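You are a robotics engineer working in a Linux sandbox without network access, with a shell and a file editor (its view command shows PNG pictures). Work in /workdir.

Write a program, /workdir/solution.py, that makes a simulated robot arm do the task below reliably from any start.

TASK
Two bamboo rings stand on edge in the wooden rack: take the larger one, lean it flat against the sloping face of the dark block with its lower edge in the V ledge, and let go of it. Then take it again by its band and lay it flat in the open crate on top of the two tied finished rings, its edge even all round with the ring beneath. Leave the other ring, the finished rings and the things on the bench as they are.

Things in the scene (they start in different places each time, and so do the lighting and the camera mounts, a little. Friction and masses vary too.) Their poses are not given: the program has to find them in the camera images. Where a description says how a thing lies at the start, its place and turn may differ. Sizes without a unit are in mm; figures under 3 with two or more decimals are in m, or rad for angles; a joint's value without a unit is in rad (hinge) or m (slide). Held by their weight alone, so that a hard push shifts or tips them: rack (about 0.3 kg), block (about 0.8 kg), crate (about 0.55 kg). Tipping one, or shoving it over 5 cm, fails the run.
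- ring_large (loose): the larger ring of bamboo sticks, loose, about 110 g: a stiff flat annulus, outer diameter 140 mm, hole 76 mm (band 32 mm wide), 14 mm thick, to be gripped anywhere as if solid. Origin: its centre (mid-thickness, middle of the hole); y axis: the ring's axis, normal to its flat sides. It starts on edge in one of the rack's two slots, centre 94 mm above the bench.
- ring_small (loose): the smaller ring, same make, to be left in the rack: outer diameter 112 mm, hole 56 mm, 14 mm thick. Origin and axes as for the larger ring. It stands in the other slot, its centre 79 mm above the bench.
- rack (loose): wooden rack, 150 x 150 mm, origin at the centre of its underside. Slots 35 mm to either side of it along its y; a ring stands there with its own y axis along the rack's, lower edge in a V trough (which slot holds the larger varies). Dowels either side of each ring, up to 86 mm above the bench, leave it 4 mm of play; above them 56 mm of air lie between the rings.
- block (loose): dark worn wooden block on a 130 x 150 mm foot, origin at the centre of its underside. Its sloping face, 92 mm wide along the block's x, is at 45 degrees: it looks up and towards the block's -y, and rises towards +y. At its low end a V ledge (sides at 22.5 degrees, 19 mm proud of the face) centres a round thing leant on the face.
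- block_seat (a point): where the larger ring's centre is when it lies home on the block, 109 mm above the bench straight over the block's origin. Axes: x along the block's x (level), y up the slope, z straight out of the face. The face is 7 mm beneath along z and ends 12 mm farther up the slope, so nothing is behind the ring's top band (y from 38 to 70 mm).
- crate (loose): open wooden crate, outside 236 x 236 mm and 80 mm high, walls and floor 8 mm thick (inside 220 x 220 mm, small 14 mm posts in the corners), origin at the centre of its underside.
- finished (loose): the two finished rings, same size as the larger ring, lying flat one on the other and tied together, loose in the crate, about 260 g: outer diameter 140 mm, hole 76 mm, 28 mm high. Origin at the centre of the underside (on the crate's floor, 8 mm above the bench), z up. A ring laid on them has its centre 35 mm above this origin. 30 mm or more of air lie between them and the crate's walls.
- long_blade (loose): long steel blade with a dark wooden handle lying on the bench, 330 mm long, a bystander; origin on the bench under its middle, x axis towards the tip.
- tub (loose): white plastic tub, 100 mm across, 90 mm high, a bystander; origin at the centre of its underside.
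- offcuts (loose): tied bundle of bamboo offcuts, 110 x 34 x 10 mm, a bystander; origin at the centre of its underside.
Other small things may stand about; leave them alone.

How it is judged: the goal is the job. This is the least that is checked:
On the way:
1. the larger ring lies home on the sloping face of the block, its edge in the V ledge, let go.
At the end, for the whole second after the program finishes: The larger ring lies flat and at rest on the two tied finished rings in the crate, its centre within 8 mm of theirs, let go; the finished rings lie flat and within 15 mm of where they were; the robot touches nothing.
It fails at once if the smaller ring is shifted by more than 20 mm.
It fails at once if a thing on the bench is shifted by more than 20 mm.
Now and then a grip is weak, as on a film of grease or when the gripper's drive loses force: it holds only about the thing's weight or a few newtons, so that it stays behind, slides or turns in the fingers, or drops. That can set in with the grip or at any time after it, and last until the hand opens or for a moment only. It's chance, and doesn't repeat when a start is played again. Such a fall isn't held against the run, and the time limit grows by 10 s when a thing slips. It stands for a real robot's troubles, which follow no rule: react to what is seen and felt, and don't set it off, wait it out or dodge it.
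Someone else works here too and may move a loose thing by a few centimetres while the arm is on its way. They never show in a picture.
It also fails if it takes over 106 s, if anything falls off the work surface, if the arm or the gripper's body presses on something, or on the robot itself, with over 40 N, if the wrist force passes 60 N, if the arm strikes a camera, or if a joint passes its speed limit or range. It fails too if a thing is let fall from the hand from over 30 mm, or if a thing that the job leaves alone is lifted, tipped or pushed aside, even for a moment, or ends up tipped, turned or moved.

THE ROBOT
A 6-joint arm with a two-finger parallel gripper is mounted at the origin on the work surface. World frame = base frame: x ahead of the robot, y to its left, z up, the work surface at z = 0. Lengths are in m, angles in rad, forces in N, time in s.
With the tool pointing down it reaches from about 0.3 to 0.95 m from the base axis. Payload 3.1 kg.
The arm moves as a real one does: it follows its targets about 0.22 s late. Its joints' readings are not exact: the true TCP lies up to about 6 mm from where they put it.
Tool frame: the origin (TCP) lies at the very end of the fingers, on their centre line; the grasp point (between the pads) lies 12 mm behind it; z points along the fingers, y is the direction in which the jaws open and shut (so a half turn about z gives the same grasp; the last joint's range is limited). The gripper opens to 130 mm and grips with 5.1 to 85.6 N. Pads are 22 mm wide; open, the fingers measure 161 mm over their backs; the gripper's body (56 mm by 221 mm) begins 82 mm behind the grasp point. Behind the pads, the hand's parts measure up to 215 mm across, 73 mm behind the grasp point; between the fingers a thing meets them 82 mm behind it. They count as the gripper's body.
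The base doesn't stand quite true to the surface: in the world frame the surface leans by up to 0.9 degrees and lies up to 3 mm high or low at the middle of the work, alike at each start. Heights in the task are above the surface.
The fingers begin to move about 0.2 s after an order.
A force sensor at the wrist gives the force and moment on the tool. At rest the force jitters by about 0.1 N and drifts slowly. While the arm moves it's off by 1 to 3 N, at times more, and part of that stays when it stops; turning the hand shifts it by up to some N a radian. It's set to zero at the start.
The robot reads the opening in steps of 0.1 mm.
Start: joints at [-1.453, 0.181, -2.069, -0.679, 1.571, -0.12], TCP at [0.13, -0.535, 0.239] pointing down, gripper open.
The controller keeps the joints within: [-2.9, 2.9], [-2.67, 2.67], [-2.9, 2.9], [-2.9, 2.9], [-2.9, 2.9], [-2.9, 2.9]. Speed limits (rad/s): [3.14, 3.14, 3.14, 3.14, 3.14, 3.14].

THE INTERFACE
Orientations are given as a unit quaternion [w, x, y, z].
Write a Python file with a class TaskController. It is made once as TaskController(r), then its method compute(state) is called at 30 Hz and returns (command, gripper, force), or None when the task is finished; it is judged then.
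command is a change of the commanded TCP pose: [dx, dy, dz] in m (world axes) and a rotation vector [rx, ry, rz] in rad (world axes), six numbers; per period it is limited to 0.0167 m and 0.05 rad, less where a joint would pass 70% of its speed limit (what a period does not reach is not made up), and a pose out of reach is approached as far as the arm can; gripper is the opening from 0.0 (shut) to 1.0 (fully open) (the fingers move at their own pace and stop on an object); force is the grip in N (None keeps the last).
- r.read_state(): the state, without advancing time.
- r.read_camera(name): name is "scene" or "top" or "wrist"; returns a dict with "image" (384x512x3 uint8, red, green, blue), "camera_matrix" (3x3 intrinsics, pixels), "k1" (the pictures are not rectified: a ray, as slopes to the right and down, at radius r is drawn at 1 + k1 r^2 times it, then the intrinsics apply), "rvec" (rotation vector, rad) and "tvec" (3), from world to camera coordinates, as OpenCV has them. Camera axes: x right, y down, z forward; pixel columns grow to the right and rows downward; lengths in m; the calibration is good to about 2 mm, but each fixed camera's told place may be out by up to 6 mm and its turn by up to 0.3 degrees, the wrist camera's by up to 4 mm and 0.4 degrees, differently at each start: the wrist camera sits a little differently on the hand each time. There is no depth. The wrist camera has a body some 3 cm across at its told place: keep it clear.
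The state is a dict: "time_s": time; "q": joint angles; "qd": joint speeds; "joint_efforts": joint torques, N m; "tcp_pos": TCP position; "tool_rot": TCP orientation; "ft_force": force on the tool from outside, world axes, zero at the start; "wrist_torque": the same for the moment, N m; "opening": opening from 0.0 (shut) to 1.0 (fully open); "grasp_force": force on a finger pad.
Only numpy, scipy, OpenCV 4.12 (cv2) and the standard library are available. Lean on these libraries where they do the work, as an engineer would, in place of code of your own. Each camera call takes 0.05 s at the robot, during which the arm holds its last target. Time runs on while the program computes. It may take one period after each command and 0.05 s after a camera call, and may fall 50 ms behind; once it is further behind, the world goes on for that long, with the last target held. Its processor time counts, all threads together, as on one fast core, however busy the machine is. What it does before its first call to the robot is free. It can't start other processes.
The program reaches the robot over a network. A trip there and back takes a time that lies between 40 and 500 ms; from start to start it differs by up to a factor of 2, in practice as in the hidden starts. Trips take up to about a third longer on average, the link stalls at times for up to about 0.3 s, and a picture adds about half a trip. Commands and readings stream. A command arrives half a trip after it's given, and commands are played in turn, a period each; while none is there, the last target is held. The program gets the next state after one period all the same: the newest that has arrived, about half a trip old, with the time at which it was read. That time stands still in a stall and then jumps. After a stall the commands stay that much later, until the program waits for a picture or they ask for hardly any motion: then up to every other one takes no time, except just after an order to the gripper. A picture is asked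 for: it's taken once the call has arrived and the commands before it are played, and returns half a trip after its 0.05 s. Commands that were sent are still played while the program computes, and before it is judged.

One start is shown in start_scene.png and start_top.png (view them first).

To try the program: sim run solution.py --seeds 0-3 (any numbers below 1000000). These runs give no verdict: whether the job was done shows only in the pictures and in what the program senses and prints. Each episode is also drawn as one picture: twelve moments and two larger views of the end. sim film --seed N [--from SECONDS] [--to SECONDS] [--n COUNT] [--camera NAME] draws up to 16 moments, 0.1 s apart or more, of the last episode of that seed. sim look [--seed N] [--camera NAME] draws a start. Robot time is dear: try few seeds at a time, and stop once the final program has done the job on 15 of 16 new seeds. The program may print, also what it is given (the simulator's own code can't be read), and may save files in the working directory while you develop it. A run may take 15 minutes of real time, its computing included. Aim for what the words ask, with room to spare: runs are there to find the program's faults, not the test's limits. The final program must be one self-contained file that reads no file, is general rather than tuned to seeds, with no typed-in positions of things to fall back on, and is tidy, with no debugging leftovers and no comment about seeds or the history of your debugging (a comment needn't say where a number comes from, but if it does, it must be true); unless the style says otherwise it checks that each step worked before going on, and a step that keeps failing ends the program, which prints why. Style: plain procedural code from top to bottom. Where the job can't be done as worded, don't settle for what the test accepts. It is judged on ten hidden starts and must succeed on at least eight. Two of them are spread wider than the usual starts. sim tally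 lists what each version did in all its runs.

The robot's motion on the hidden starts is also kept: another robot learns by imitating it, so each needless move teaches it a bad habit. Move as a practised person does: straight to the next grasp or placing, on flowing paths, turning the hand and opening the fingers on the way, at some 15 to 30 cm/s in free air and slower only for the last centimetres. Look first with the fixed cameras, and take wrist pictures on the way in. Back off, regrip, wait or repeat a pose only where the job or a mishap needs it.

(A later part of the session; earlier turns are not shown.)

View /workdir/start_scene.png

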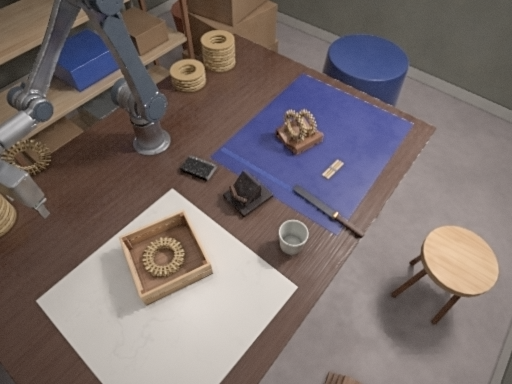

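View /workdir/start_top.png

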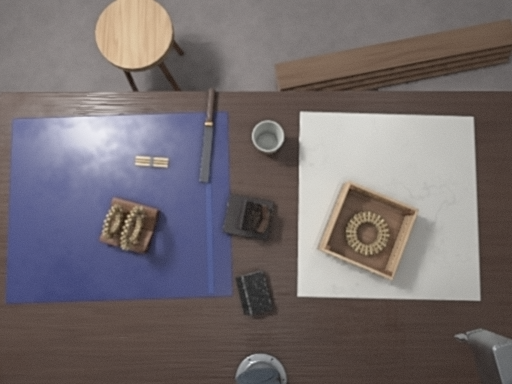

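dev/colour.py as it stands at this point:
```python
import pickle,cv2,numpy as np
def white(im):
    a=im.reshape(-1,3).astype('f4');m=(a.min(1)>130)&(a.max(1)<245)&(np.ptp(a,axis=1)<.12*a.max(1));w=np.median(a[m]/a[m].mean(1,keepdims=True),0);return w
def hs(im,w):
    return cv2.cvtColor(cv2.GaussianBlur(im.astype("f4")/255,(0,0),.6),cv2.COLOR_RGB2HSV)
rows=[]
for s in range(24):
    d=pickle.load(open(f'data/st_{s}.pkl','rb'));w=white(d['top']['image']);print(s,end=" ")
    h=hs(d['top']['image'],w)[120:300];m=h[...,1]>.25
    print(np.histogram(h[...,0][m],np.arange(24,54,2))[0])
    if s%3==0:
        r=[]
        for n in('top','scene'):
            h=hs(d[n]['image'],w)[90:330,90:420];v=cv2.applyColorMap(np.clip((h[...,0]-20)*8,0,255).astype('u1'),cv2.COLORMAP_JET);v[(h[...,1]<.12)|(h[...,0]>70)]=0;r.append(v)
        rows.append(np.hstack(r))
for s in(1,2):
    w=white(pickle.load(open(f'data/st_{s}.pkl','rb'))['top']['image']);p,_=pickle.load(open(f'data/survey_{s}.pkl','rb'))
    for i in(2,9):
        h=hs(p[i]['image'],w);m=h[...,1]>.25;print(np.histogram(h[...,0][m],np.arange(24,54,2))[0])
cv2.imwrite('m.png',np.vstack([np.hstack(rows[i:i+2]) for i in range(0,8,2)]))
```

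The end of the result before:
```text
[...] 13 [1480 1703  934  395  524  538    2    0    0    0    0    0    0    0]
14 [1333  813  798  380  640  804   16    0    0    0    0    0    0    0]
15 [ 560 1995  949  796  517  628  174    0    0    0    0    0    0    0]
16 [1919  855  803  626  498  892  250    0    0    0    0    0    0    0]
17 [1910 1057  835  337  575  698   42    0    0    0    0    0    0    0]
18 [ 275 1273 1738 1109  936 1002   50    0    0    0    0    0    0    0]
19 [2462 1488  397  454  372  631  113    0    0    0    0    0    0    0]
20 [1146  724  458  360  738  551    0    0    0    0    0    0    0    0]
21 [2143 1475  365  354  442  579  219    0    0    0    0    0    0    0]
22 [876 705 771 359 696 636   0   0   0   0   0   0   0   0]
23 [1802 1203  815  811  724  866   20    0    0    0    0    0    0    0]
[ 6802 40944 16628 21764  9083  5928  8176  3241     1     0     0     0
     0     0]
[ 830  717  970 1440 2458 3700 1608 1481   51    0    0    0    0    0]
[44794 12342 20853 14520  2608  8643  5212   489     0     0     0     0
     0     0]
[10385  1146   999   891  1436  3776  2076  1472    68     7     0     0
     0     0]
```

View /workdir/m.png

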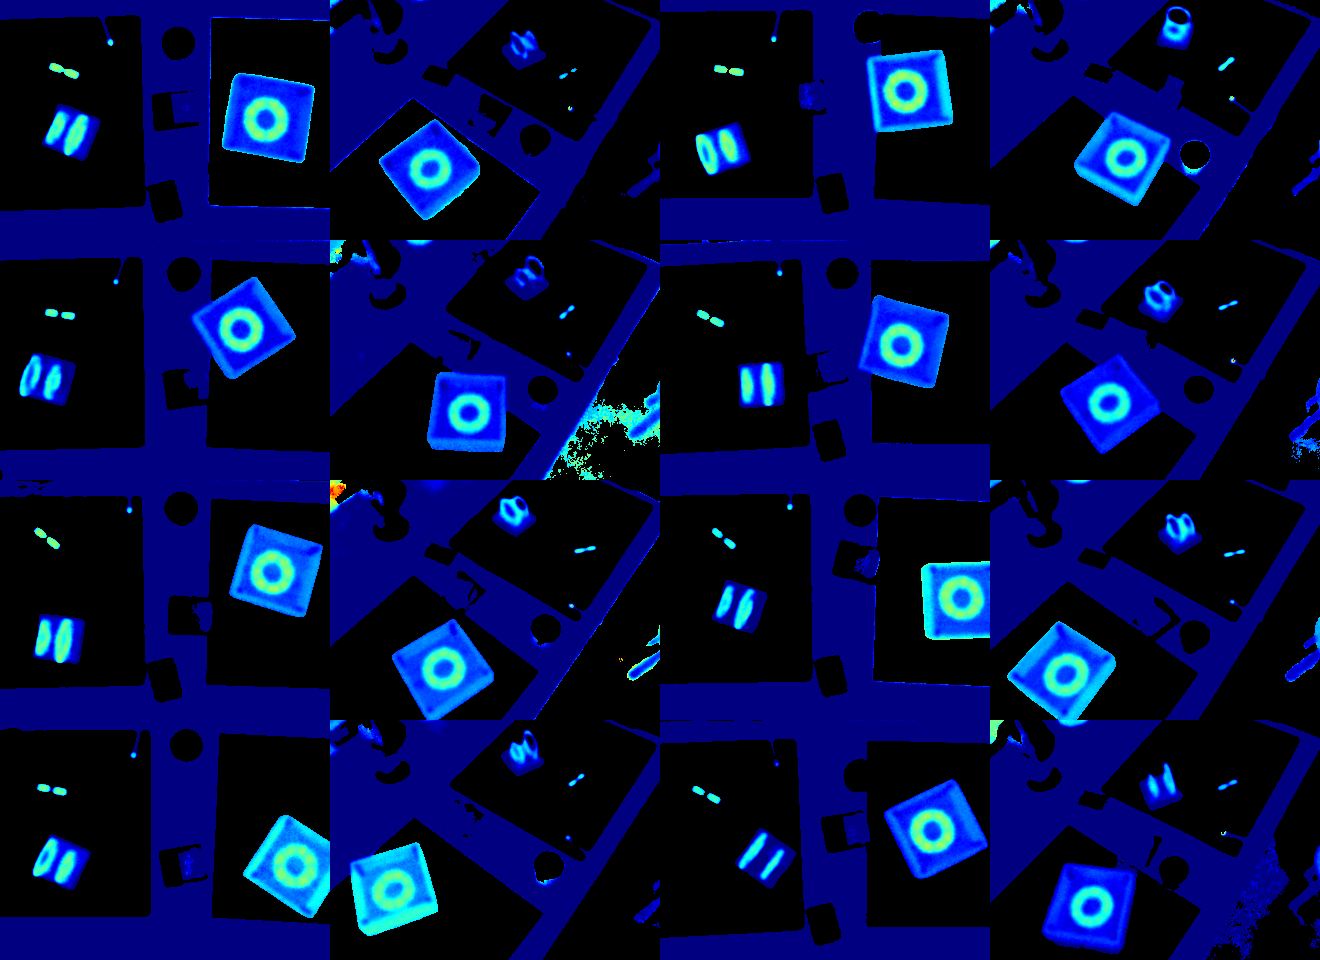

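```bash
cd /workdir; cat > dev/p1_vision.py <<'E'
"""Take the larger bamboo ring from the rack, lean it on the block, regrip it and stack it.

Poses are 4x4 matrices, lengths are in m. A ring's pose has its z along the ring's axis.
The job itself is the generator `do_job` at the end: it yields one command per period.
"""
from itertools import product
from types import SimpleNamespace

import cv2
import numpy as np
from scipy.ndimage import convolve1d
from scipy.optimize import approx_fprime, least_squares
from scipy.spatial.transform import Rotation, Slerp

cv2.setNumThreads(1)
MM = 0.001
DEG = np.pi / 180
UP = np.array([0.0, 0.0, 1.0])


# ---------------------------------------------------------------- geometry

def pose(position=(0, 0, 0), turn=(0, 0, 0)):
    """Pose from a position and a rotation vector."""
    T = np.eye(4)
    T[:3, :3] = cv2.Rodrigues(np.asarray(turn, float))[0]
    T[:3, 3] = position
    return T


def inverse(T):
    return np.linalg.inv(T)


def carry(T, points):
    """Points given in the frame T, in the frame that T is given in."""
    return points @ T[:3, :3].T + T[:3, 3]


def shifted(T, offset):
    return pose(offset) @ T


def unit(v):
    return v / (np.linalg.norm(v, axis=-1, keepdims=True) + 1e-12)


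def turn_between(A, B):
    """Rotation vector, in world axes, that takes the orientation of A to that of B."""
    return Rotation.from_matrix(B[:3, :3] @ A[:3, :3].T).as_rotvec()


def distance(A, B):
    return np.linalg.norm(A[:3, 3] - B[:3, 3])


def ramp(x, low, high):
    return np.clip((x - low) / (high - low), 0, 1)


def circle(count):
    angle = np.arange(count) * 2 * np.pi / count
    return np.column_stack([np.cos(angle), np.sin(angle), np.zeros(count)])


def box(x, y, z, frame=np.eye(4)):
    """A box as (pose of its centre, half sizes), from its limits in mm."""
    limits = np.array([x, y, z]) * MM
    return frame @ pose(limits.mean(axis=1)), np.ptp(limits, axis=1) / 2


def corners(solid):
    return carry(solid[0], np.array(list(product((-1, 1), repeat=3))) * solid[1])


def box_edges(boxes, bevel, spacing):
    """Points along the edges of boxes, each with its direction and its two faces' normals."""
    rows = []
    for T, half in boxes:
        for along, side_a, side_b in product(range(3), (-1, 1), (-1, 1)):
            a, b = (along + 1) % 3, (along + 2) % 3
            tangent, normal_a, normal_b = T[:3, along], side_a * T[:3, a], side_b * T[:3, b]
            middle = T[:3, 3] + normal_a * (half[a] - bevel) + normal_b * (half[b] - bevel)
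            count = int(2 * half[along] / spacing)
            for step in (np.arange(count) - (count - 1) / 2) * spacing:
                rows.append([middle + step * tangent, tangent, normal_a, normal_b])
    return SimpleNamespace(boxes=boxes, bevel=bevel, edges=np.array(rows))


# ---------------------------------------------------------------- the things

# Rings as (outer radius, hole radius, half thickness).
LARGE = (70 * MM, 38 * MM, 7 * MM)
SMALL = (56 * MM, 28 * MM, 7 * MM)
STACK = (70 * MM, 38 * MM, 14 * MM)
BAND = 54 * MM                          # radius of the middle of the larger ring's band
HOOPS = np.array([43.0, 56.0]) * MM     # radii of the two hoops on a face of a large ring
HOOP_HEIGHT = 6.5 * MM                  # of their tops, over the ring's centre

# The rack's frame is turned so that the larger ring is on its +y side.
LARGE_IN_RACK = pose((0, 35 * MM, 94 * MM), (90 * DEG, 0, 0))
SMALL_IN_RACK = pose((0, -35 * MM, 79 * MM), (90 * DEG, 0, 0))
RACK_RINGS = [(LARGE_IN_RACK, LARGE), (SMALL_IN_RACK, SMALL)]
RACK_BOXES = [box((-75, 75), (-75, 75), (0, 25))] + [
    box((x - 3, x + 3), (y - 3, y + 3), (0, 86)) for x in (-42, 42) for y in (-47, -23, 23, 47)]

SEAT = pose((0, 0, 109 * MM), (45 * DEG, 0, 0))
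BLOCK = box_edges(
    [box((-65, 65), (-75, 75), (0, 20)),
     box((-40, 40), (-10, 34), (20, 80)),
     box((-46, 46), (-88, 12), (-31, -7), SEAT),
     box((-29, 18), (-80, -70), (-7, 12), SEAT @ pose(turn=(0, 0, 22.5 * DEG))),
     box((-18, 29), (-80, -70), (-7, 12), SEAT @ pose(turn=(0, 0, -22.5 * DEG)))],
    bevel=2 * MM, spacing=6 * MM)

CRATE = box_edges(
    [box((110, 118), (-118, 118), (0, 80), pose(turn=(0, 0, k * 90 * DEG))) for k in range(4)],
    bevel=0.0, spacing=12 * MM)
STACK_HEIGHT = 22 * MM                  # of the finished rings' centre, over the bench
ON_STACK = pose((0, 0, 21 * MM))        # a ring laid on them, from their centre


# ---------------------------------------------------------------- the hand

JAW_SPAN = 130 * MM
PAD_DEPTH = 12 * MM                     # from the fingers' ends to the grasp point

# Lines on a finger that the wrist camera sees, in mm: tool x, outwards from the pad, tool z.
FINGER_LINES = np.array([
    [(9, 2, -2), (9, 8, -2)],
    [(9, 8, -2), (9, 8, -30)],
    [(9, 8, -30), (9, 16, -51)],
    [(9, 16, -51), (9, 13.5, -70)],
    [(9, 2.5, -37), (9, 8, -52)],
    [(9, 8, -52), (9, 4, -75)],
    [(-9, 2.5, -41), (-9, 7, -57)],
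    [(-9, 0.5, -6), (-9, 0.5, -33)],
    [(9, 0.5, -32), (-9, 0.5, -33)]])


def hand_boxes(opening):
    """The fingers, their carriages and the gripper's body, in the tool frame."""
    pad = opening / MM / 2
    parts = [((-10, 10), (0, 9), (-32, 0)), ((-11, 11), (1.5, 16), (-85, -32)),
             ((-24, 24), (0, 43), (-100, -85))]
    return [box(x, sorted(side * (pad + np.array(y))), z)
            for x, y, z in parts for side in (-1, 1)] + [box((-28, 28), (-111, 111), (-150, -94))]


# ---------------------------------------------------------------- pictures

def camera_pose(shot):
    return inverse(pose(np.ravel(shot["tvec"]), np.ravel(shot["rvec"])))


def make_view(shot, camera):
    """A picture taken from the pose `camera`, ready for measuring."""
    rgb = cv2.GaussianBlur(shot["image"].astype(np.float32) / 255, (0, 0), 0.7)
    luma, red, blue = cv2.split(cv2.cvtColor(np.sqrt(rgb), cv2.COLOR_RGB2YCrCb))
    return SimpleNamespace(
        K=np.array(shot["camera_matrix"]), k1=shot["k1"], camera=camera, to_camera=inverse(camera),
        eye=camera[:3, 3], tone=cv2.merge([luma, 3 * red, 3 * blue]),
        hsv=cv2.cvtColor(rgb, cv2.COLOR_RGB2HSV), free=np.ones(luma.shape, np.float32))


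def project(view, points):
    p = carry(view.to_camera, points)
    slope = p[..., :2] / np.maximum(p[..., 2:], 0.01)
    slope *= 1 + view.k1 * np.minimum((slope ** 2).sum(axis=-1, keepdims=True), 1.5)
    return slope * view.K.diagonal()[:2] + view.K[:2, 2]


def point_at_height(view, pixel, height):
    slope = cv2.undistortPoints(np.float64([[pixel]]), view.K, np.array([view.k1, 0, 0, 0]))
    ray = view.camera[:3, :3] @ np.append(slope, 1)
    return view.eye + ray * (height - view.eye[2]) / ray[2]


def pixel_size(view, point):
    return carry(view.to_camera, point)[2] / view.K[0, 0]


def sample(image, pixels):
    """The image's values at any array of pixel positions; zero outside it."""
    grid = pixels.reshape(len(pixels), -1, 2).astype(np.float32)
    values = cv2.remap(image, grid, None, cv2.INTER_LINEAR)
    return values.reshape(pixels.shape[:-1] + image.shape[2:])


def fill_hull(image, pixels, value):
    hull = cv2.convexHull(np.int32(np.clip(pixels, -2000, 4000) * 16))
    cv2.fillConvexPoly(image, hull, value, shift=4)


def hiding(view, mask, margin):
    """The view without the pixels of a mask, and without a margin round them."""
    grown = cv2.dilate(mask, np.ones((2 * margin + 1,) * 2, np.uint8))
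    return SimpleNamespace(**{**vars(view), "free": view.free * (grown == 0)})


def hiding_boxes(view, frame, boxes):
    mask = np.zeros(view.free.shape, np.uint8)
    for solid in boxes:
        fill_hull(mask, project(view, carry(frame, corners(solid))), 255)
    return hiding(view, mask, 1)


def hiding_ring(view, ring, size=LARGE):
    return hiding(view, draw_rings(view, [(ring, size)], (0, 0), view.free.shape, 1), 4)


def bamboo(view, least_hue):
    """How much each pixel looks like bamboo, which is yellower than any of the woods."""
    hue, saturation = view.hsv[..., 0], view.hsv[..., 1]
    return ramp(hue, least_hue - 2, least_hue + 2) * (hue < 55) * ramp(saturation, 0.12, 0.22)


# ---------------------------------------------------------------- fitting edges

def visible_edges(view, model, T):
    """Edge points and directions of a model at T that the camera can see, in the model's frame."""
    points, tangents, normal_a, normal_b = model.edges.transpose(1, 0, 2)
    eye = carry(inverse(T), view.eye)
    facing_a, facing_b = [((eye - points) * n).sum(axis=1)[:, None] for n in (normal_a, normal_b)]
    crease = (facing_a > 0) & (facing_b > 0)
    outline = abs(facing_b) * normal_a + abs(facing_a) * normal_b
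    points = points + model.bevel * unit(np.where(crease, normal_a + normal_b, outline))
    seen = ((facing_a > 0) | (facing_b > 0))[:, 0]
    for frame, half in model.boxes:
        start = carry(inverse(frame), points + 2 * MM * unit(eye - points))
        ray = carry(inverse(frame), eye) - start + 1e-9
        core = half - 0.3 * model.bevel
        a, b = (-core - start) / ray, (core - start) / ray
        seen &= np.maximum(np.minimum(a, b).max(axis=1), 0) > np.maximum(a, b).min(axis=1)
    return points[seen], tangents[seen]


def image_directions(view, T, points, tangents):
    """Where edge points are drawn, and the edges' directions and normals there."""
    pixels = project(view, carry(T, points))
    along = unit(project(view, carry(T, points + MM * tangents)) - pixels)
    return pixels, along, along[:, ::-1] * (1, -1)


def edge_score(view, T, points, tangents, offsets):
    """How well edges agree with the picture (0 to 1) for each shift of the thing."""
    _, _, normals = image_directions(view, T, points, tangents)
    pixels = project(view, carry(T, points) + offsets[:, None])
    along = normals[:, ::-1] * (1, -1)
    across_step, along_step = [
        np.linalg.norm(sample(view.tone, pixels + d) - sample(view.tone, pixels - d), axis=-1)
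        for d in (1.5 * normals, 1.5 * along)]
    strength = np.maximum(across_step - 1.5 * along_step, 0)
    free = sample(view.free, pixels) * (sample(view.free, pixels + 2 * normals) > 0.99) \
        * (sample(view.free, pixels - 2 * normals) > 0.99)
    return (free * strength / (strength + 0.04)).sum(axis=1) / (free.sum(axis=1) + 0.2 * len(points))


def shift_grid(span, step):
    steps = np.arange(-round(span / step), round(span / step) + 1) * step
    return np.array([(x, y, 0) for x in steps for y in steps])


def search_edges(view, model, guess, span, step, turns):
    """Best (score, pose) of a model among shifts and turns on the bench about a guess."""
    offsets, found = shift_grid(span, step), []
    for turn in turns:
        T = guess @ pose(turn=turn * UP)
        points, tangents = visible_edges(view, model, T)
        score = edge_score(view, T, points[::2], tangents[::2], offsets)
        found.append((score.max(), shifted(T, offsets[score.argmax()])))
    return max(found, key=lambda item: item[0])


def match_edges(view, T, points, tangents, reach):
    """For each edge point, the clearest edge within `reach` pixels: (pixel, normal, weight)."""
    pixels, along, normals = image_directions(view, T, points, tangents)
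    steps = np.arange(-reach - 1, reach + 1.1, 0.5)
    line = pixels[:, None] + steps[:, None] * normals[:, None]
    profile = sum(sample(view.tone, line + k * along[:, None]) for k in (-2, 0, 2)) / 3
    slope = np.linalg.norm(profile[:, 2:] - profile[:, :-2], axis=-1)
    before, middle, after = slope[:, :-2], slope[:, 1:-1], slope[:, 2:]
    peaks = middle * ((middle >= before) & (middle > after))
    best = (np.sqrt(peaks) * np.exp(-(steps[2:-2] / reach) ** 2)).argmax(axis=1)
    a, b, c, peak = [v[np.arange(len(best)), best] for v in (before, middle, after, peaks)]
    offset = steps[2:-2][best] + np.clip(0.25 * (c - a) / (abs(2 * b - a - c) + 1e-9), -0.5, 0.5)
    weight = ramp(peak, 0.004, 0.025) * (sample(view.free, line).min(axis=1) > 0.99)
    return pixels + offset[:, None] * normals, normals, weight


def fit_lines(view, guess, spread, match, reaches):
    """Fit a pose to lines in the picture; returns it and the share of the points that agree.

    `spread` is how far the guess may be out along and about its own axes, and `match(T, reach)`
    gives the model's points with the pixels, normals and weights that were found for them.
    """
    x = np.zeros(6)

    def posed(x):
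        return guess @ pose(*np.split(x * spread, 2))

    def errors(x):
        return ((project(view, carry(posed(x), points)) - pixels) * normals).sum(axis=1)

    for reach in reaches:
        points, pixels, normals, weight = match(posed(x), reach)
        trust = weight / (1 + (2 * errors(x) / reach) ** 2) ** 2
        gain = np.sqrt(trust * 100 / (trust.sum() + 10))
        x = least_squares(lambda x: np.append(gain * errors(x), x), x, method="lm", max_nfev=3).x
    in_view = sample(view.free, pixels[:, None]).sum()
    return posed(x), (weight * (abs(errors(x)) < 1.2)).sum() / (in_view + 5)


def fit_boxes(view, model, guess, spread, reaches=(5, 4, 3, 2, 2)):
    points, tangents = visible_edges(view, model, guess)
    return fit_lines(view, guess, spread,
                     lambda T, reach: (points, *match_edges(view, T, points, tangents, reach)), reaches)


def finger_edges(opening):
    lines = np.concatenate([(FINGER_LINES * MM + (0, opening / 2, 0)) * (1, side, 1) for side in (-1, 1)])
    points = np.linspace(lines[:, 0], lines[:, 1], 10, axis=1)[:, 1:-1]
    return points.reshape(-1, 3), np.repeat(unit(lines[:, 1] - lines[:, 0]), 8, axis=0)


def fit_fingers(view, tool, opening):
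    """Where the hand appears to be in a wrist picture, and how well it fits."""
    points, tangents = finger_edges(opening)
    steps = np.arange(-5, 5.1, 1.0) * MM
    offsets = np.array(list(product(steps, steps, steps[1::2]))) @ tool[:3, :3].T
    guess = shifted(tool, offsets[edge_score(view, tool, points, tangents, offsets).argmax()])
    return fit_lines(view, guess, np.array([5 * MM] * 3 + [0.3 * DEG] * 3),
                     lambda T, reach: (points, *match_edges(view, T, points, tangents, reach)), (4, 3, 2, 2))


# ---------------------------------------------------------------- fitting rings

RIM = circle(36)


def draw_rings(view, rings, corner, shape, zoom):
    """The rings' silhouette in a window of the picture, magnified by `zoom`."""
    canvas = np.zeros(shape, np.uint8)
    for T, (outer, inner, half) in rings:
        rims = np.array([RIM * radius + UP * z for radius in (outer, inner) for z in (-half, half)])
        rims = (project(view, carry(T, rims)) - corner + 0.5) * zoom - 0.5
        disc, near, far = np.zeros((3, *shape), np.uint8)
        fill_hull(disc, rims[:2].reshape(-1, 2), 255)
        fill_hull(near, rims[2], 255)
        fill_hull(far, rims[3], 255)
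        canvas |= disc & ~(near & far)
    return canvas


def ring_window(view, colour, centre, radius):
    """The bamboo seen round a point, in cells of about 3 mm, with the gaps between sticks closed."""
    size = pixel_size(view, centre)
    cell = max(1, round(3 * MM / size))
    middle, limit = project(view, centre), np.array(colour.shape[::-1])
    low = np.clip(middle - 1.1 * radius / size, 0, limit - 4 * cell).astype(int)
    cells = np.maximum((np.minimum(middle + 1.1 * radius / size, limit) - low) // cell, 4).astype(int)
    crop = np.s_[low[1]:low[1] + cells[1] * cell, low[0]:low[0] + cells[0] * cell]
    brush = cv2.getStructuringElement(cv2.MORPH_ELLIPSE, (2 * round(4 * MM / size) + 1,) * 2)
    closed = cv2.morphologyEx((colour * view.free)[crop], cv2.MORPH_CLOSE, brush)
    seen, free = [cv2.resize(v, cells, interpolation=cv2.INTER_AREA) for v in (closed, view.free[crop])]
    return SimpleNamespace(view=view, corner=low, cell=cell, seen=seen, free=np.float32(free > 0.99))


def ring_cover(window, rings, zoom=4):
    rows, columns = window.seen.shape
    drawn = draw_rings(window.view, rings, window.corner, (rows * zoom, columns * zoom), zoom / window.cell)
    return cv2.resize(drawn, (columns, rows), interpolation=cv2.INTER_AREA) * np.float32(1 / 255)


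def placed(T, rings):
    return [(T @ local, size) for local, size in rings]


def search_rings(window, rings, guesses, span):
    """(Score, pose) for each guess, after the level shift that covers the most bamboo."""
    view, gain, found = window.view, window.free * (2 * window.seen - 0.9), []
    for T in guesses:
        centre = (T @ rings[0][0])[:3, 3]
        reach = max(1, round(span / pixel_size(view, centre) / window.cell))
        padded = cv2.copyMakeBorder(gain, *[reach] * 4, cv2.BORDER_CONSTANT, value=0)
        scores = cv2.matchTemplate(padded, ring_cover(window, placed(T, rings), 2), cv2.TM_CCORR)
        _, score, _, best = cv2.minMaxLoc(scores)
        pixel = project(view, centre) + (np.array(best) - reach) * window.cell
        found.append((score, shifted(T, point_at_height(view, pixel, centre[2]) - centre)))
    return sorted(found, key=lambda item: -item[0])


def fit_outline(windows, rings, guess, spread, others=()):
    """Fit rings' silhouette to the bamboo seen; returns the pose and how much of it is bamboo."""
    loose = np.flatnonzero(spread)
    rest = [ring_cover(window, others) for window in windows]

    def posed(x):
        change = np.zeros(6)
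        change[loose] = x * spread[loose]
        return guess @ pose(*np.split(change, 2))

    def residual(x):
        parts = [w.free * (np.maximum(ring_cover(w, placed(posed(x), rings)), other) - w.seen)
                 for w, other in zip(windows, rest)]
        return np.concatenate([2 * cv2.GaussianBlur(part, (5, 5), 1.0).ravel() for part in parts] + [x])

    steps = np.array([1.5 * MM] * 3 + [1.5 * DEG] * 3)[loose] / spread[loose]
    x = least_squares(residual, np.zeros(len(loose)), max_nfev=6, method="lm", xtol=0.01,
                      jac=lambda x: approx_fprime(x - steps / 2, residual, steps)).x
    covers = [w.free * ring_cover(w, placed(posed(x), rings)) for w in windows]
    filled = sum((c * w.seen).sum() for c, w in zip(covers, windows))
    return posed(x), filled / (sum(c.sum() for c in covers) + 20)


def match_hoops(view, T, reach):
    """The hoops on the ring's face towards the camera, found as bright ridges sector by sector."""
    rays = circle(26 * 8).reshape(26, 8, 3)
    middles = unit(rays.mean(axis=1))
    face = UP * HOOP_HEIGHT * np.sign(carry(inverse(T), view.eye)[2])
    steps = np.arange(-12, 13) * 0.5 * MM
    radii = HOOPS[:, None] + steps
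    pixels = project(view, carry(T, rays[:, None, None] * radii[..., None, None] + face))
    light = np.sort(sample(view.tone, pixels)[..., 0], axis=-1)[..., :5].mean(axis=-1)
    ridge = light[..., 5:-5] - (light[..., :-10] + light[..., 10:]) / 2
    near = np.exp(-(steps[5:-5] / (reach * 1.5 * MM)) ** 2)
    strength = np.maximum(ridge * near - 0.5 * (ridge * near).max(axis=-1, keepdims=True), 0)
    found = HOOPS + (strength * steps[5:-5]).sum(axis=-1) / (strength.sum(axis=-1) + 1e-9)
    weight = ramp(ridge.max(axis=-1), 0.005, 0.03) * (sample(view.free, pixels).min(axis=(2, 3)) > 0.99)
    points, seen = [(middles[:, None] * r[..., None] + face).reshape(-1, 3) for r in (HOOPS, found)]
    seen, _, normals = image_directions(view, T, seen, np.cross(UP, unit(points - face)))
    return points, seen, normals, weight.ravel()


def fit_hoops(view, guess, spread):
    return fit_lines(view, guess, spread, lambda T, reach: match_hoops(view, T, reach), (6, 4, 3, 2, 2))
E
cat > dev/common.py <<'E'
import sys,pickle,time,importlib
sys.path.insert(0,'/workdir/dev');sys.path.insert(0,'/workdir')
import numpy as np,cv2
np.set_printoptions(precision=2,suppress=True,linewidth=170)
from scipy.spatial.transform import Rotation
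def tool_of(st):
    T=np.eye(4);T[:3,:3]=Rotation.from_quat(st['tool_rot'],scalar_first=True).as_matrix();T[:3,3]=st['tcp_pos'];return T
def load(n): return pickle.load(open(f'/workdir/data/{n}.pkl','rb'))
def six(T): return np.r_[T[:3,3]*1000,np.degrees(Rotation.from_matrix(T[:3,:3]).as_rotvec())]
def canvas(shot,z=2): return cv2.resize(shot['image'][...,::-1],None,fx=z,fy=z,interpolation=cv2.INTER_CUBIC)
def dots(im,uv,col=(0,255,0),z=2):
    for u in uv.reshape(-1,2): cv2.circle(im,tuple(np.int32(((u+.5)*z-.5)*16)),12,col,-1,cv2.LINE_AA,4)
def grid(ims,n,f='/workdir/m.png'):
    ims=list(ims)+[np.zeros_like(ims[0])]*(-len(ims)%n)
    cv2.imwrite(f,np.vstack([np.hstack(ims[i:i+n]) for i in range(0,len(ims),n)]))
E
cat > dev/fing.py <<'E'
from common import *
import p1_vision as V
from p1_vision import *
D=[load(f'st_{s}') for s in range(24)]
nom=inverse(tool_of(D[0]['state']))@camera_pose(D[0]['wrist'])
items=[(s,make_view(d['wrist'],nom),d['state']['opening']*.13,d['wrist']) for s,d in enumerate(D)]
for s in(1,2):
    for a in load(f'survey_{s}')[0]: items.append((s,make_view(a,nom),a['state']['opening']*.13,a))
L0=V.FINGER_LINES.copy()
fits=[fit_fingers(v,np.eye(4),o) for s,v,o,_ in items[:24]]
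X=np.array([six(T) for T,q in fits]);X[:,3:]=0
sc=np.array([MM]*3+[DEG]*3)
L=L0.copy()
for it in range(6):
    V.FINGER_LINES=L;M=[]
    for s,v,o,_ in items:
        T=pose(*np.split(X[s]*sc,2));p,t=finger_edges(o);px,n,w=match_edges(v,T,p,t,[4,3,3,2,2,2][it])
        e=((project(v,carry(T,p))-px)*n).sum(1);M.append((px,n,np.sqrt(w)/(1+(e/(2 if it<2 else 1))**2)))
    def f(z):
        V.FINGER_LINES=z[:L0.size].reshape(L0.shape);Y=z[L0.size:].reshape(24,6);r=[]
        P={o:finger_edges(o)[0] for o in set(i[2] for i in items)};Ts=[pose(*np.split(y*sc,2)) for y in Y]
        for (s,v,o,_),(px,n,w) in zip(items,M): r.append(w*((project(v,carry(Ts[s],P[o]))-px)*n).sum(1))
        return np.concatenate(r+[(V.FINGER_LINES-L0).ravel()/1.,Y[:,3:].ravel()/.1,Y.mean(0)*100])
    r=least_squares(f,np.r_[L.ravel(),X.ravel()],max_nfev=4);L=r.x[:L0.size].reshape(L0.shape);X=r.x[L0.size:].reshape(24,6);print(r.fun.std())
print(L.round(1).tolist());print(X);V.FINGER_LINES=L
ims=[]
for k,(s,v,o,a) in enumerate(items):
    t=time.time();T,q=fit_fingers(v,np.eye(4),o);print(s,round(o,3),six(T),round(q,2),round(time.time()-t,3))
    if k in(0,1,7,26,27,31):
        im=canvas(a,3);dots(im,project(v,carry(T,finger_edges(o)[0])),z=3);ims.append(im[680:1100])
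grid(ims,1)
E
cd dev; export OMP_NUM_THREADS=1; python3 fing.py
```

View /workdir/m.png

```text
0.500984739936019
0.5010102570063135
0.33324084815269067
0.327174278839591
0.32008002661188484
0.3123442120870653
[[[10.4, 2.0, -1.4], [10.7, 7.9, -1.4]], [[10.1, 10.5, -2.0], [10.3, 10.3, -30.0]], [[10.4, 10.0, -29.3], [10.4, 17.7, -50.4]], [[10.4, 17.8, -51.2], [10.2, 15.6, -70.3]], [[10.4, 3.0, -36.8], [10.4, 8.1, -51.9]], [[10.4, 8.5, -52.1], [10.7, 4.5, -75.1]], [[-11.0, 4.1, -40.8], [-10.1, 8.7, -56.7]], [[-5.3, -0.0, -6.2], [-6.3, 0.7, -33.1]], [[9.0, 0.4, -33.9], [-9.0, 0.5, -33.8]]]
[[-1.62  1.65 -0.39  0.01 -0.03 -0.02]
 [-0.94 -2.64 -0.07  0.09 -0.01 -0.11]
 [-2.37  0.6   1.4   0.02  0.02  0.13]
 [ 0.87  0.24 -1.45  0.04  0.02 -0.05]
 [ 1.24  0.58  4.56 -0.   -0.01 -0.02]
 [ 3.25  0.8   3.17 -0.   -0.    0.  ]
 [ 0.42  1.29 -2.09  0.1  -0.04 -0.12]
 [ 0.42 -0.7  -0.73 -0.   -0.02 -0.09]
 [-0.39 -1.32 -0.14 -0.06 -0.    0.07]
 [ 0.61  1.64  0.24  0.03  0.05 -0.06]
 [-1.84 -2.11  3.4   0.02 -0.02 -0.02]
 [-2.53  1.36  1.66 -0.08 -0.01  0.05]
 [ 1.83 -0.24 -1.71  0.02  0.    0.03]
 [ 0.45  2.02 -0.41 -0.01  0.02 -0.01]
 [-1.1   1.01  0.1   0.03  0.05 -0.03]
 [ 1.12 -3.61 -2.19  0.04 -0.06 -0.04]
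 [-1.53 -0.44 -1.47 -0.05 -0.01  0.07]
 [ 2.8  -0.33 -1.19 -0.12 -0.03  0.2 ]
 [-1.69  0.57 -1.98 -0.03  0.01  0.08]
 [-0.3  -2.12  0.81 -0.04  0.08  0.09]
 [ 0.7   0.3  -1.06  0.03 -0.02 -0.06]
 [ 1.82  0.24 -0.03  0.02 -0.   -0.06]
 [-0.79  0.73  2.14  0.04  0.03 -0.13]
 [-0.37  0.49 -2.58 -0.03 -0.03  0.07]]
0 0.13 [-1.79  1.66 -0.36 -0.04 -0.22 -0.06] 0.81 0.021
1 0.13 [-1.05 -2.53  0.14  0.11 -0.02 -0.08] 0.87 0.021
2 0.13 [-2.28  0.74  1.04 -0.11  0.08  0.13] 0.85 0.022
3 0.13 [ 0.93  0.17 -1.55  0.1   0.12 -0.06] 0.87 0.023
4 0.13 [ 1.37  0.1   3.47  0.09  0.02 -0.24] 0.83 0.022
5 0.13 [ 3.37  1.02  2.66 -0.01  0.05  0.11] 0.82 0.021
6 0.13 [ 0.27  0.87 -1.36  0.24 -0.09 -0.29] 0.86 0.021
7 0.13 [ 0.18 -1.05  0.11  0.02 -0.21 -0.3 ] 0.84 0.021
8 0.13 [-1.   -2.12  1.6   0.13 -0.18 -0.06] 0.72 0.021
9 0.13 [ 0.88  1.72 -0.42 -0.03  0.31 -0.07] 0.88 0.022
10 0.13 [-1.69 -2.41  2.79  0.16  0.07 -0.1 ] 0.83 0.021
11 0.13 [-2.78  1.14  2.25 -0.02 -0.2  -0.01] 0.89 0.021
12 0.13 [ 1.85 -0.25 -1.73  0.11  0.02  0.08] 0.88 0.021
13 0.13 [ 0.67  2.23 -0.92 -0.11  0.21  0.04] 0.86 0.022
14 0.13 [-1.01  0.96 -0.03  0.09  0.16 -0.03] 0.87 0.021
15 0.13 [ 1.04 -3.67 -2.1   0.13 -0.15 -0.04] 0.86 0.022
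16 0.13 [-1.52 -0.43 -1.52 -0.07 -0.01  0.07] 0.9 0.022
17 0.13 [ 2.93 -0.46 -1.74 -0.11  0.02  0.2 ] 0.87 0.021
18 0.13 [-1.74  0.64 -1.67  0.    0.    0.15] 0.81 0.02
19 0.13 [-0.12 -1.99  0.65 -0.06  0.32  0.18] 0.88 0.021
20 0.13 [ 0.69  0.24 -1.13  0.09 -0.07 -0.09] 0.85 0.021
21 0.13 [ 1.9   0.24 -0.25 -0.01  0.07 -0.1 ] 0.84 0.022
22 0.13 [-0.72  0.66  2.05  0.05  0.11 -0.19] 0.93 0.022
23 0.13 [-0.39  0.5  -2.59 -0.02 -0.06  0.09] 0.89 0.022
1 0.13 [-0.95 -2.71 -0.33 -0.01  0.04 -0.22] 0.77 0.022
1 0.13 [-0.95 -2.74 -0.33 -0.    0.03 -0.22] 0.78 0.022
1 0.052 [-0.4  -2.75 -0.74  0.09  0.03 -0.18] 0.72 0.02
1 0.065 [-0.78 -2.86 -0.8   0.13  0.1  -0.27] 0.83 0.021
1 0.065 [-0.83 -2.74 -0.09  0.02 -0.03 -0.14] 0.81 0.021
1 0.13 [-0.97 -2.62  0.01  0.25  0.04  0.02] 0.72 0.021
1 0.13 [-0.98 -2.58 -0.02  0.24 -0.    0.02] 0.88 0.022
1 0.014 [-0.93 -2.57  0.2  -0.06  0.18 -0.05] 0.75 0.021
1 0.052 [-1.57 -2.13  2.36 -0.08  0.06  0.31] 0.65 0.021
1 0.052 [-0.89 -2.61 -0.23  0.05 -0.12 -0.11] 0.82 0.021
1 0.13 [-0.88 -2.68 -0.45  0.27  0.02 -0.02] 0.8 0.022
1 0.0 [-0.64 -2.53 -0.71  0.04 -0.09 -0.06] 0.78 0.021
2 0.13 [-2.08  0.8   0.7  -0.1   0.21  0.23] 0.87 0.022
2 0.13 [-2.17  0.72  0.86 -0.06  0.17  0.19] 0.85 0.022
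2 0.052 [-1.8   0.48  0.23  0.04  0.03 -0.1 ] 0.88 0.021
2 0.065 [-2.74  0.93  2.06 -0.17 -0.21  0.12] 0.86 0.02
2 0.065 [-2.76  0.91  2.24 -0.12 -0.17  0.18] 0.83 0.022
2 0.13 [-2.14  0.5   0.82  0.01  0.03  0.11] 0.85 0.022
2 0.13 [-2.34  0.63  1.27 -0.11  0.04  0.08] 0.8 0.022
2 0.014 [-2.43  0.83  1.8  -0.16  0.18  0.07] 0.8 0.02
2 0.052 [-2.74  0.81  2.3  -0.24  0.01  0.06] 0.77 0.022
2 0.052 [-3.11  0.54  3.06 -0.24 -0.22 -0.26] 0.78 0.021
2 0.13 [-2.33  0.86  1.35 -0.06  0.07  0.19] 0.9 0.022
2 0.0 [-2.67  0.7   1.97 -0.14  0.08  0.05] 0.71 0.022
```

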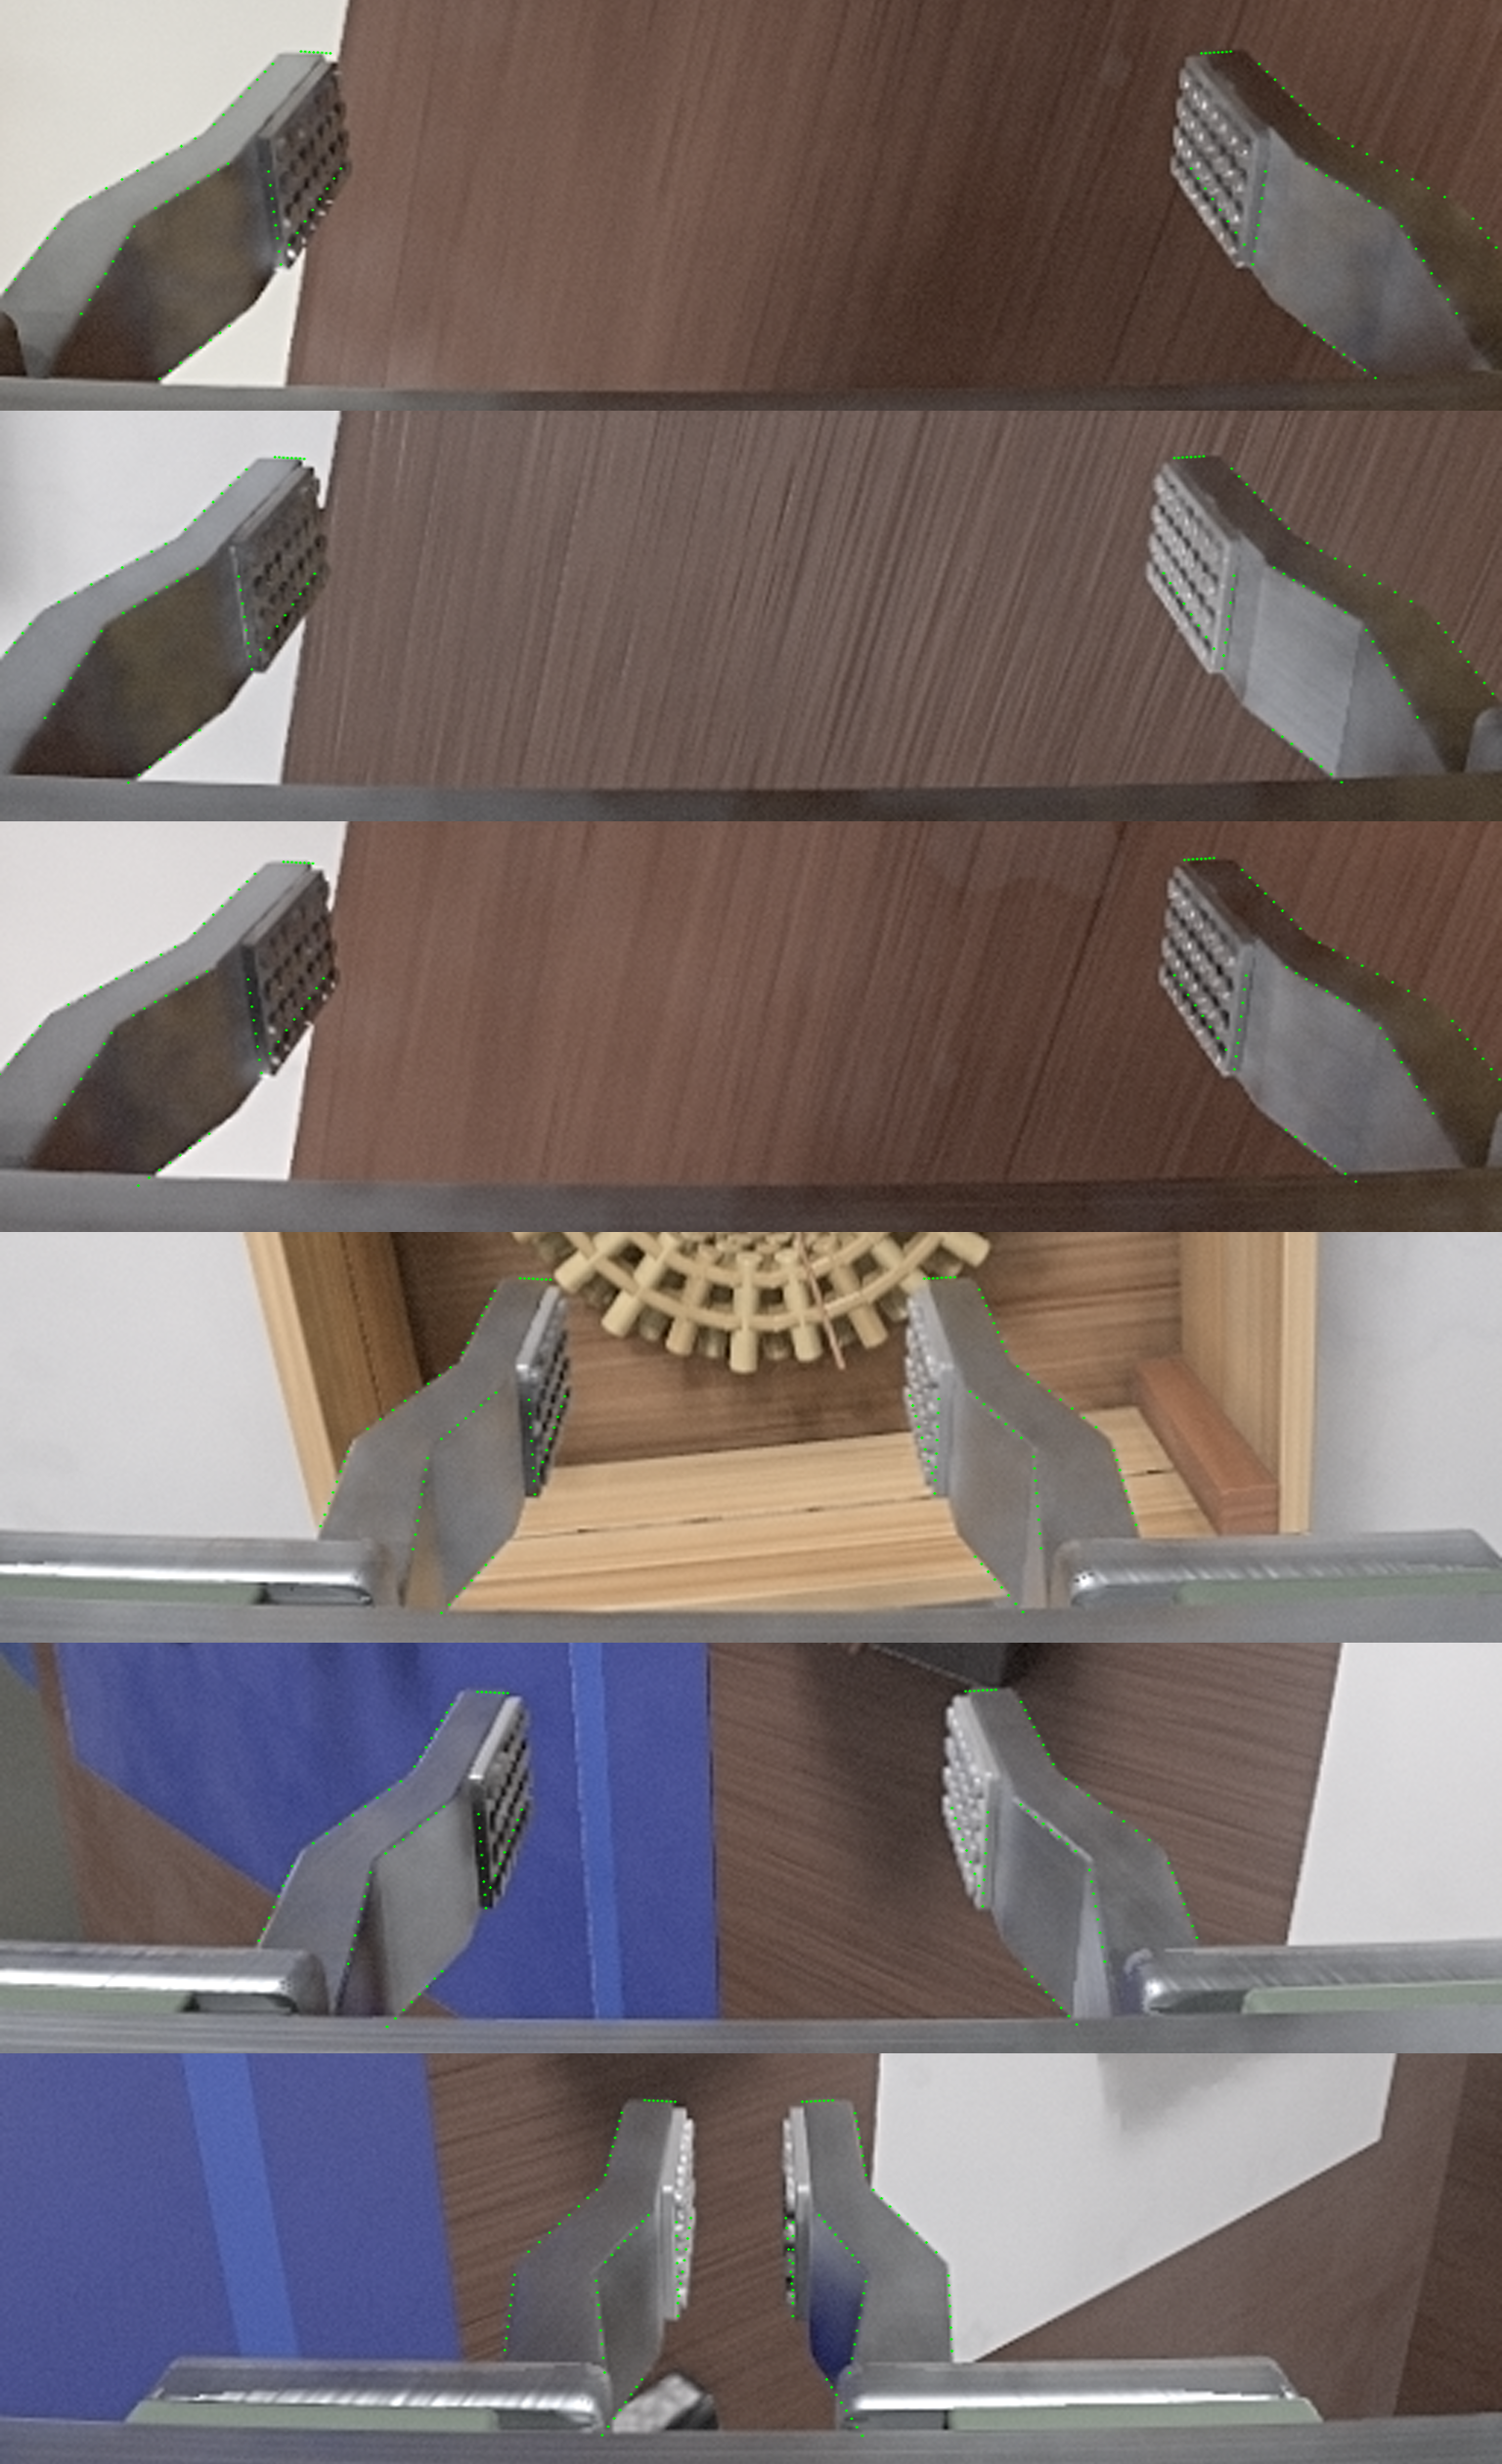

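```bash
cd /workdir/dev; export OMP_NUM_THREADS=1; python3 - <<'E'
import re
s=open('p1_vision.py').read()
a=s.index('FINGER_LINES = np');b=s.index('def hand_boxes')
s=s[:a]+'''FINGER_LINES = np.array([
    [(10.5, 4.0, -1.4), (10.5, 10.5, -1.4)],
    [(10.5, 10.5, -2.0), (10.5, 10.3, -29.5)],
    [(10.5, 10.2, -29.5), (10.5, 17.8, -50.5)],
    [(10.5, 17.8, -51.0), (10.5, 15.6, -70.0)],
    [(10.5, 3.0, -37.0), (10.5, 8.2, -52.0)],
    [(10.5, 8.5, -52.0), (10.5, 4.5, -75.0)],
    [(-10.5, 4.1, -41.0), (-10.5, 8.7, -56.5)]])


'''+s[b:]
s=s.replace('''[((-10, 10), (0, 9), (-32, 0)), ((-11, 11), (1.5, 16), (-85, -32)),
             ((-24, 24), (0, 43), (-100, -85))]''','''[((-11, 11), (0, 11), (-32, 0)), ((-11, 11), (2, 18), (-85, -32)),
             ((-22, 22), (4, 58), (-100, -85))]''')
s=s.replace("[5 * MM] * 3 + [0.3 * DEG] * 3","[5 * MM] * 3 + [0.1 * DEG] * 3")
open('p1_vision.py','w').write(s)
E
python3 fing.py | sed -n '6,7p;32,100p'
```

```text
0.26134549921543465
[[[10.6, 4.0, -1.3], [10.5, 10.5, -1.3]], [[10.1, 10.4, -2.0], [10.3, 10.3, -29.5]], [[10.4, 10.1, -29.5], [10.4, 17.8, -50.5]], [[10.4, 17.9, -51.0], [10.2, 15.6, -70.0]], [[10.4, 3.0, -37.0], [10.5, 8.0, -52.1]], [[10.4, 8.6, -52.0], [10.7, 4.5, -75.0]], [[-11.0, 4.2, -41.0], [-10.7, 9.2, -56.3]]]
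0 0.13 [-1.63  1.41 -0.51  0.07 -0.02 -0.1 ] 0.86 0.017
1 0.13 [-1.05 -2.47  0.16  0.05 -0.01 -0.08] 0.87 0.018
2 0.13 [-2.38  0.71  1.4  -0.06 -0.    0.12] 0.89 0.019
3 0.13 [ 0.77  0.26 -0.94  0.04 -0.01 -0.05] 0.86 0.017
4 0.13 [ 1.3   0.31  3.79  0.04 -0.02 -0.12] 0.8 0.018
5 0.13 [ 3.34  1.05  2.69 -0.03  0.01  0.09] 0.85 0.018
6 0.13 [ 0.42  1.39 -2.06  0.06 -0.05 -0.1 ] 0.93 0.017
7 0.13 [ 0.33 -0.79 -0.22  0.01 -0.05 -0.12] 0.89 0.017
8 0.13 [-0.41 -1.29 -0.02 -0.06 -0.01  0.09] 0.85 0.019
9 0.13 [ 0.63  1.77  0.11 -0.    0.06 -0.02] 0.9 0.017
10 0.13 [-1.76 -2.33  2.86  0.06  0.02 -0.08] 0.88 0.017
11 0.13 [-2.6   1.38  1.89 -0.07 -0.04  0.08] 0.88 0.017
12 0.13 [ 1.82 -0.24 -1.66  0.02  0.01  0.03] 0.86 0.017
13 0.13 [ 0.53  2.2  -0.64 -0.05  0.06  0.05] 0.93 0.018
14 0.13 [-1.14  1.04  0.24  0.02  0.02 -0.01] 0.91 0.018
15 0.13 [ 1.1  -3.51 -2.08  0.03 -0.06 -0.01] 0.85 0.017
16 0.13 [-1.53 -0.5  -1.43 -0.03 -0.01  0.05] 0.91 0.018
17 0.13 [ 2.9  -0.57 -1.56 -0.06 -0.01  0.16] 0.91 0.017
18 0.13 [-1.71  0.63 -1.93 -0.03  0.    0.11] 0.9 0.018
19 0.13 [-0.37 -2.04  1.29 -0.05  0.06  0.15] 0.88 0.017
20 0.13 [ 0.68  0.39 -0.92  0.02 -0.03 -0.03] 0.87 0.016
21 0.13 [ 1.82  0.37 -0.07 -0.02  0.01 -0.01] 0.86 0.017
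22 0.13 [-0.85  0.77  2.33  0.04  0.   -0.12] 0.94 0.017
23 0.13 [-0.4   0.53 -2.52 -0.04 -0.04  0.09] 0.94 0.017
1 0.13 [-1.02 -2.61  0.02  0.04 -0.01 -0.13] 0.82 0.019
1 0.13 [-1.03 -2.61  0.04  0.04 -0.   -0.13] 0.83 0.022
1 0.052 [-0.42 -2.68 -0.84  0.03  0.03 -0.04] 0.78 0.019
1 0.065 [-0.78 -2.7  -0.5   0.04  0.05 -0.07] 0.91 0.019
1 0.065 [-0.77 -2.74 -0.14  0.03  0.01 -0.07] 0.86 0.019
1 0.13 [-0.97 -2.6   0.12  0.08  0.02 -0.07] 0.74 0.017
1 0.13 [-0.97 -2.57 -0.01  0.09  0.   -0.06] 0.92 0.017
1 0.014 [-1.03 -2.61  0.39 -0.    0.05 -0.  ] 0.81 0.017
1 0.052 [-0.85 -2.61 -0.03  0.03  0.01 -0.06] 0.87 0.018
1 0.052 [-0.88 -2.59 -0.15  0.02 -0.03 -0.04] 0.87 0.017
1 0.13 [-0.85 -2.46 -0.37  0.08  0.01 -0.05] 0.81 0.02
1 0.0 [-0.75 -2.58 -0.26  0.03 -0.    0.01] 0.8 0.017
2 0.13 [-2.28  0.55  1.17 -0.04  0.03  0.11] 0.89 0.017
2 0.13 [-2.31  0.6   1.32 -0.04  0.04  0.12] 0.88 0.017
2 0.052 [-1.84  0.51  0.33  0.02  0.02 -0.02] 0.91 0.017
2 0.065 [-2.58  0.81  1.88 -0.05 -0.04  0.07] 0.85 0.017
2 0.065 [-2.61  0.82  2.14 -0.05 -0.02  0.07] 0.83 0.017
2 0.13 [-2.11  0.57  0.39 -0.01  0.02  0.11] 0.88 0.017
2 0.13 [-2.36  0.56  1.27 -0.06  0.    0.07] 0.82 0.017
2 0.014 [-2.53  0.72  1.83 -0.05  0.04  0.03] 0.81 0.017
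2 0.052 [-2.65  0.6   2.01 -0.07  0.02  0.01] 0.85 0.017
2 0.052 [-2.66  0.57  2.1  -0.05 -0.03 -0.02] 0.84 0.018
2 0.13 [-2.38  0.88  1.5  -0.08  0.02  0.16] 0.89 0.018
2 0.0 [-2.82  0.64  2.26 -0.06  0.02  0.01] 0.73 0.017
```

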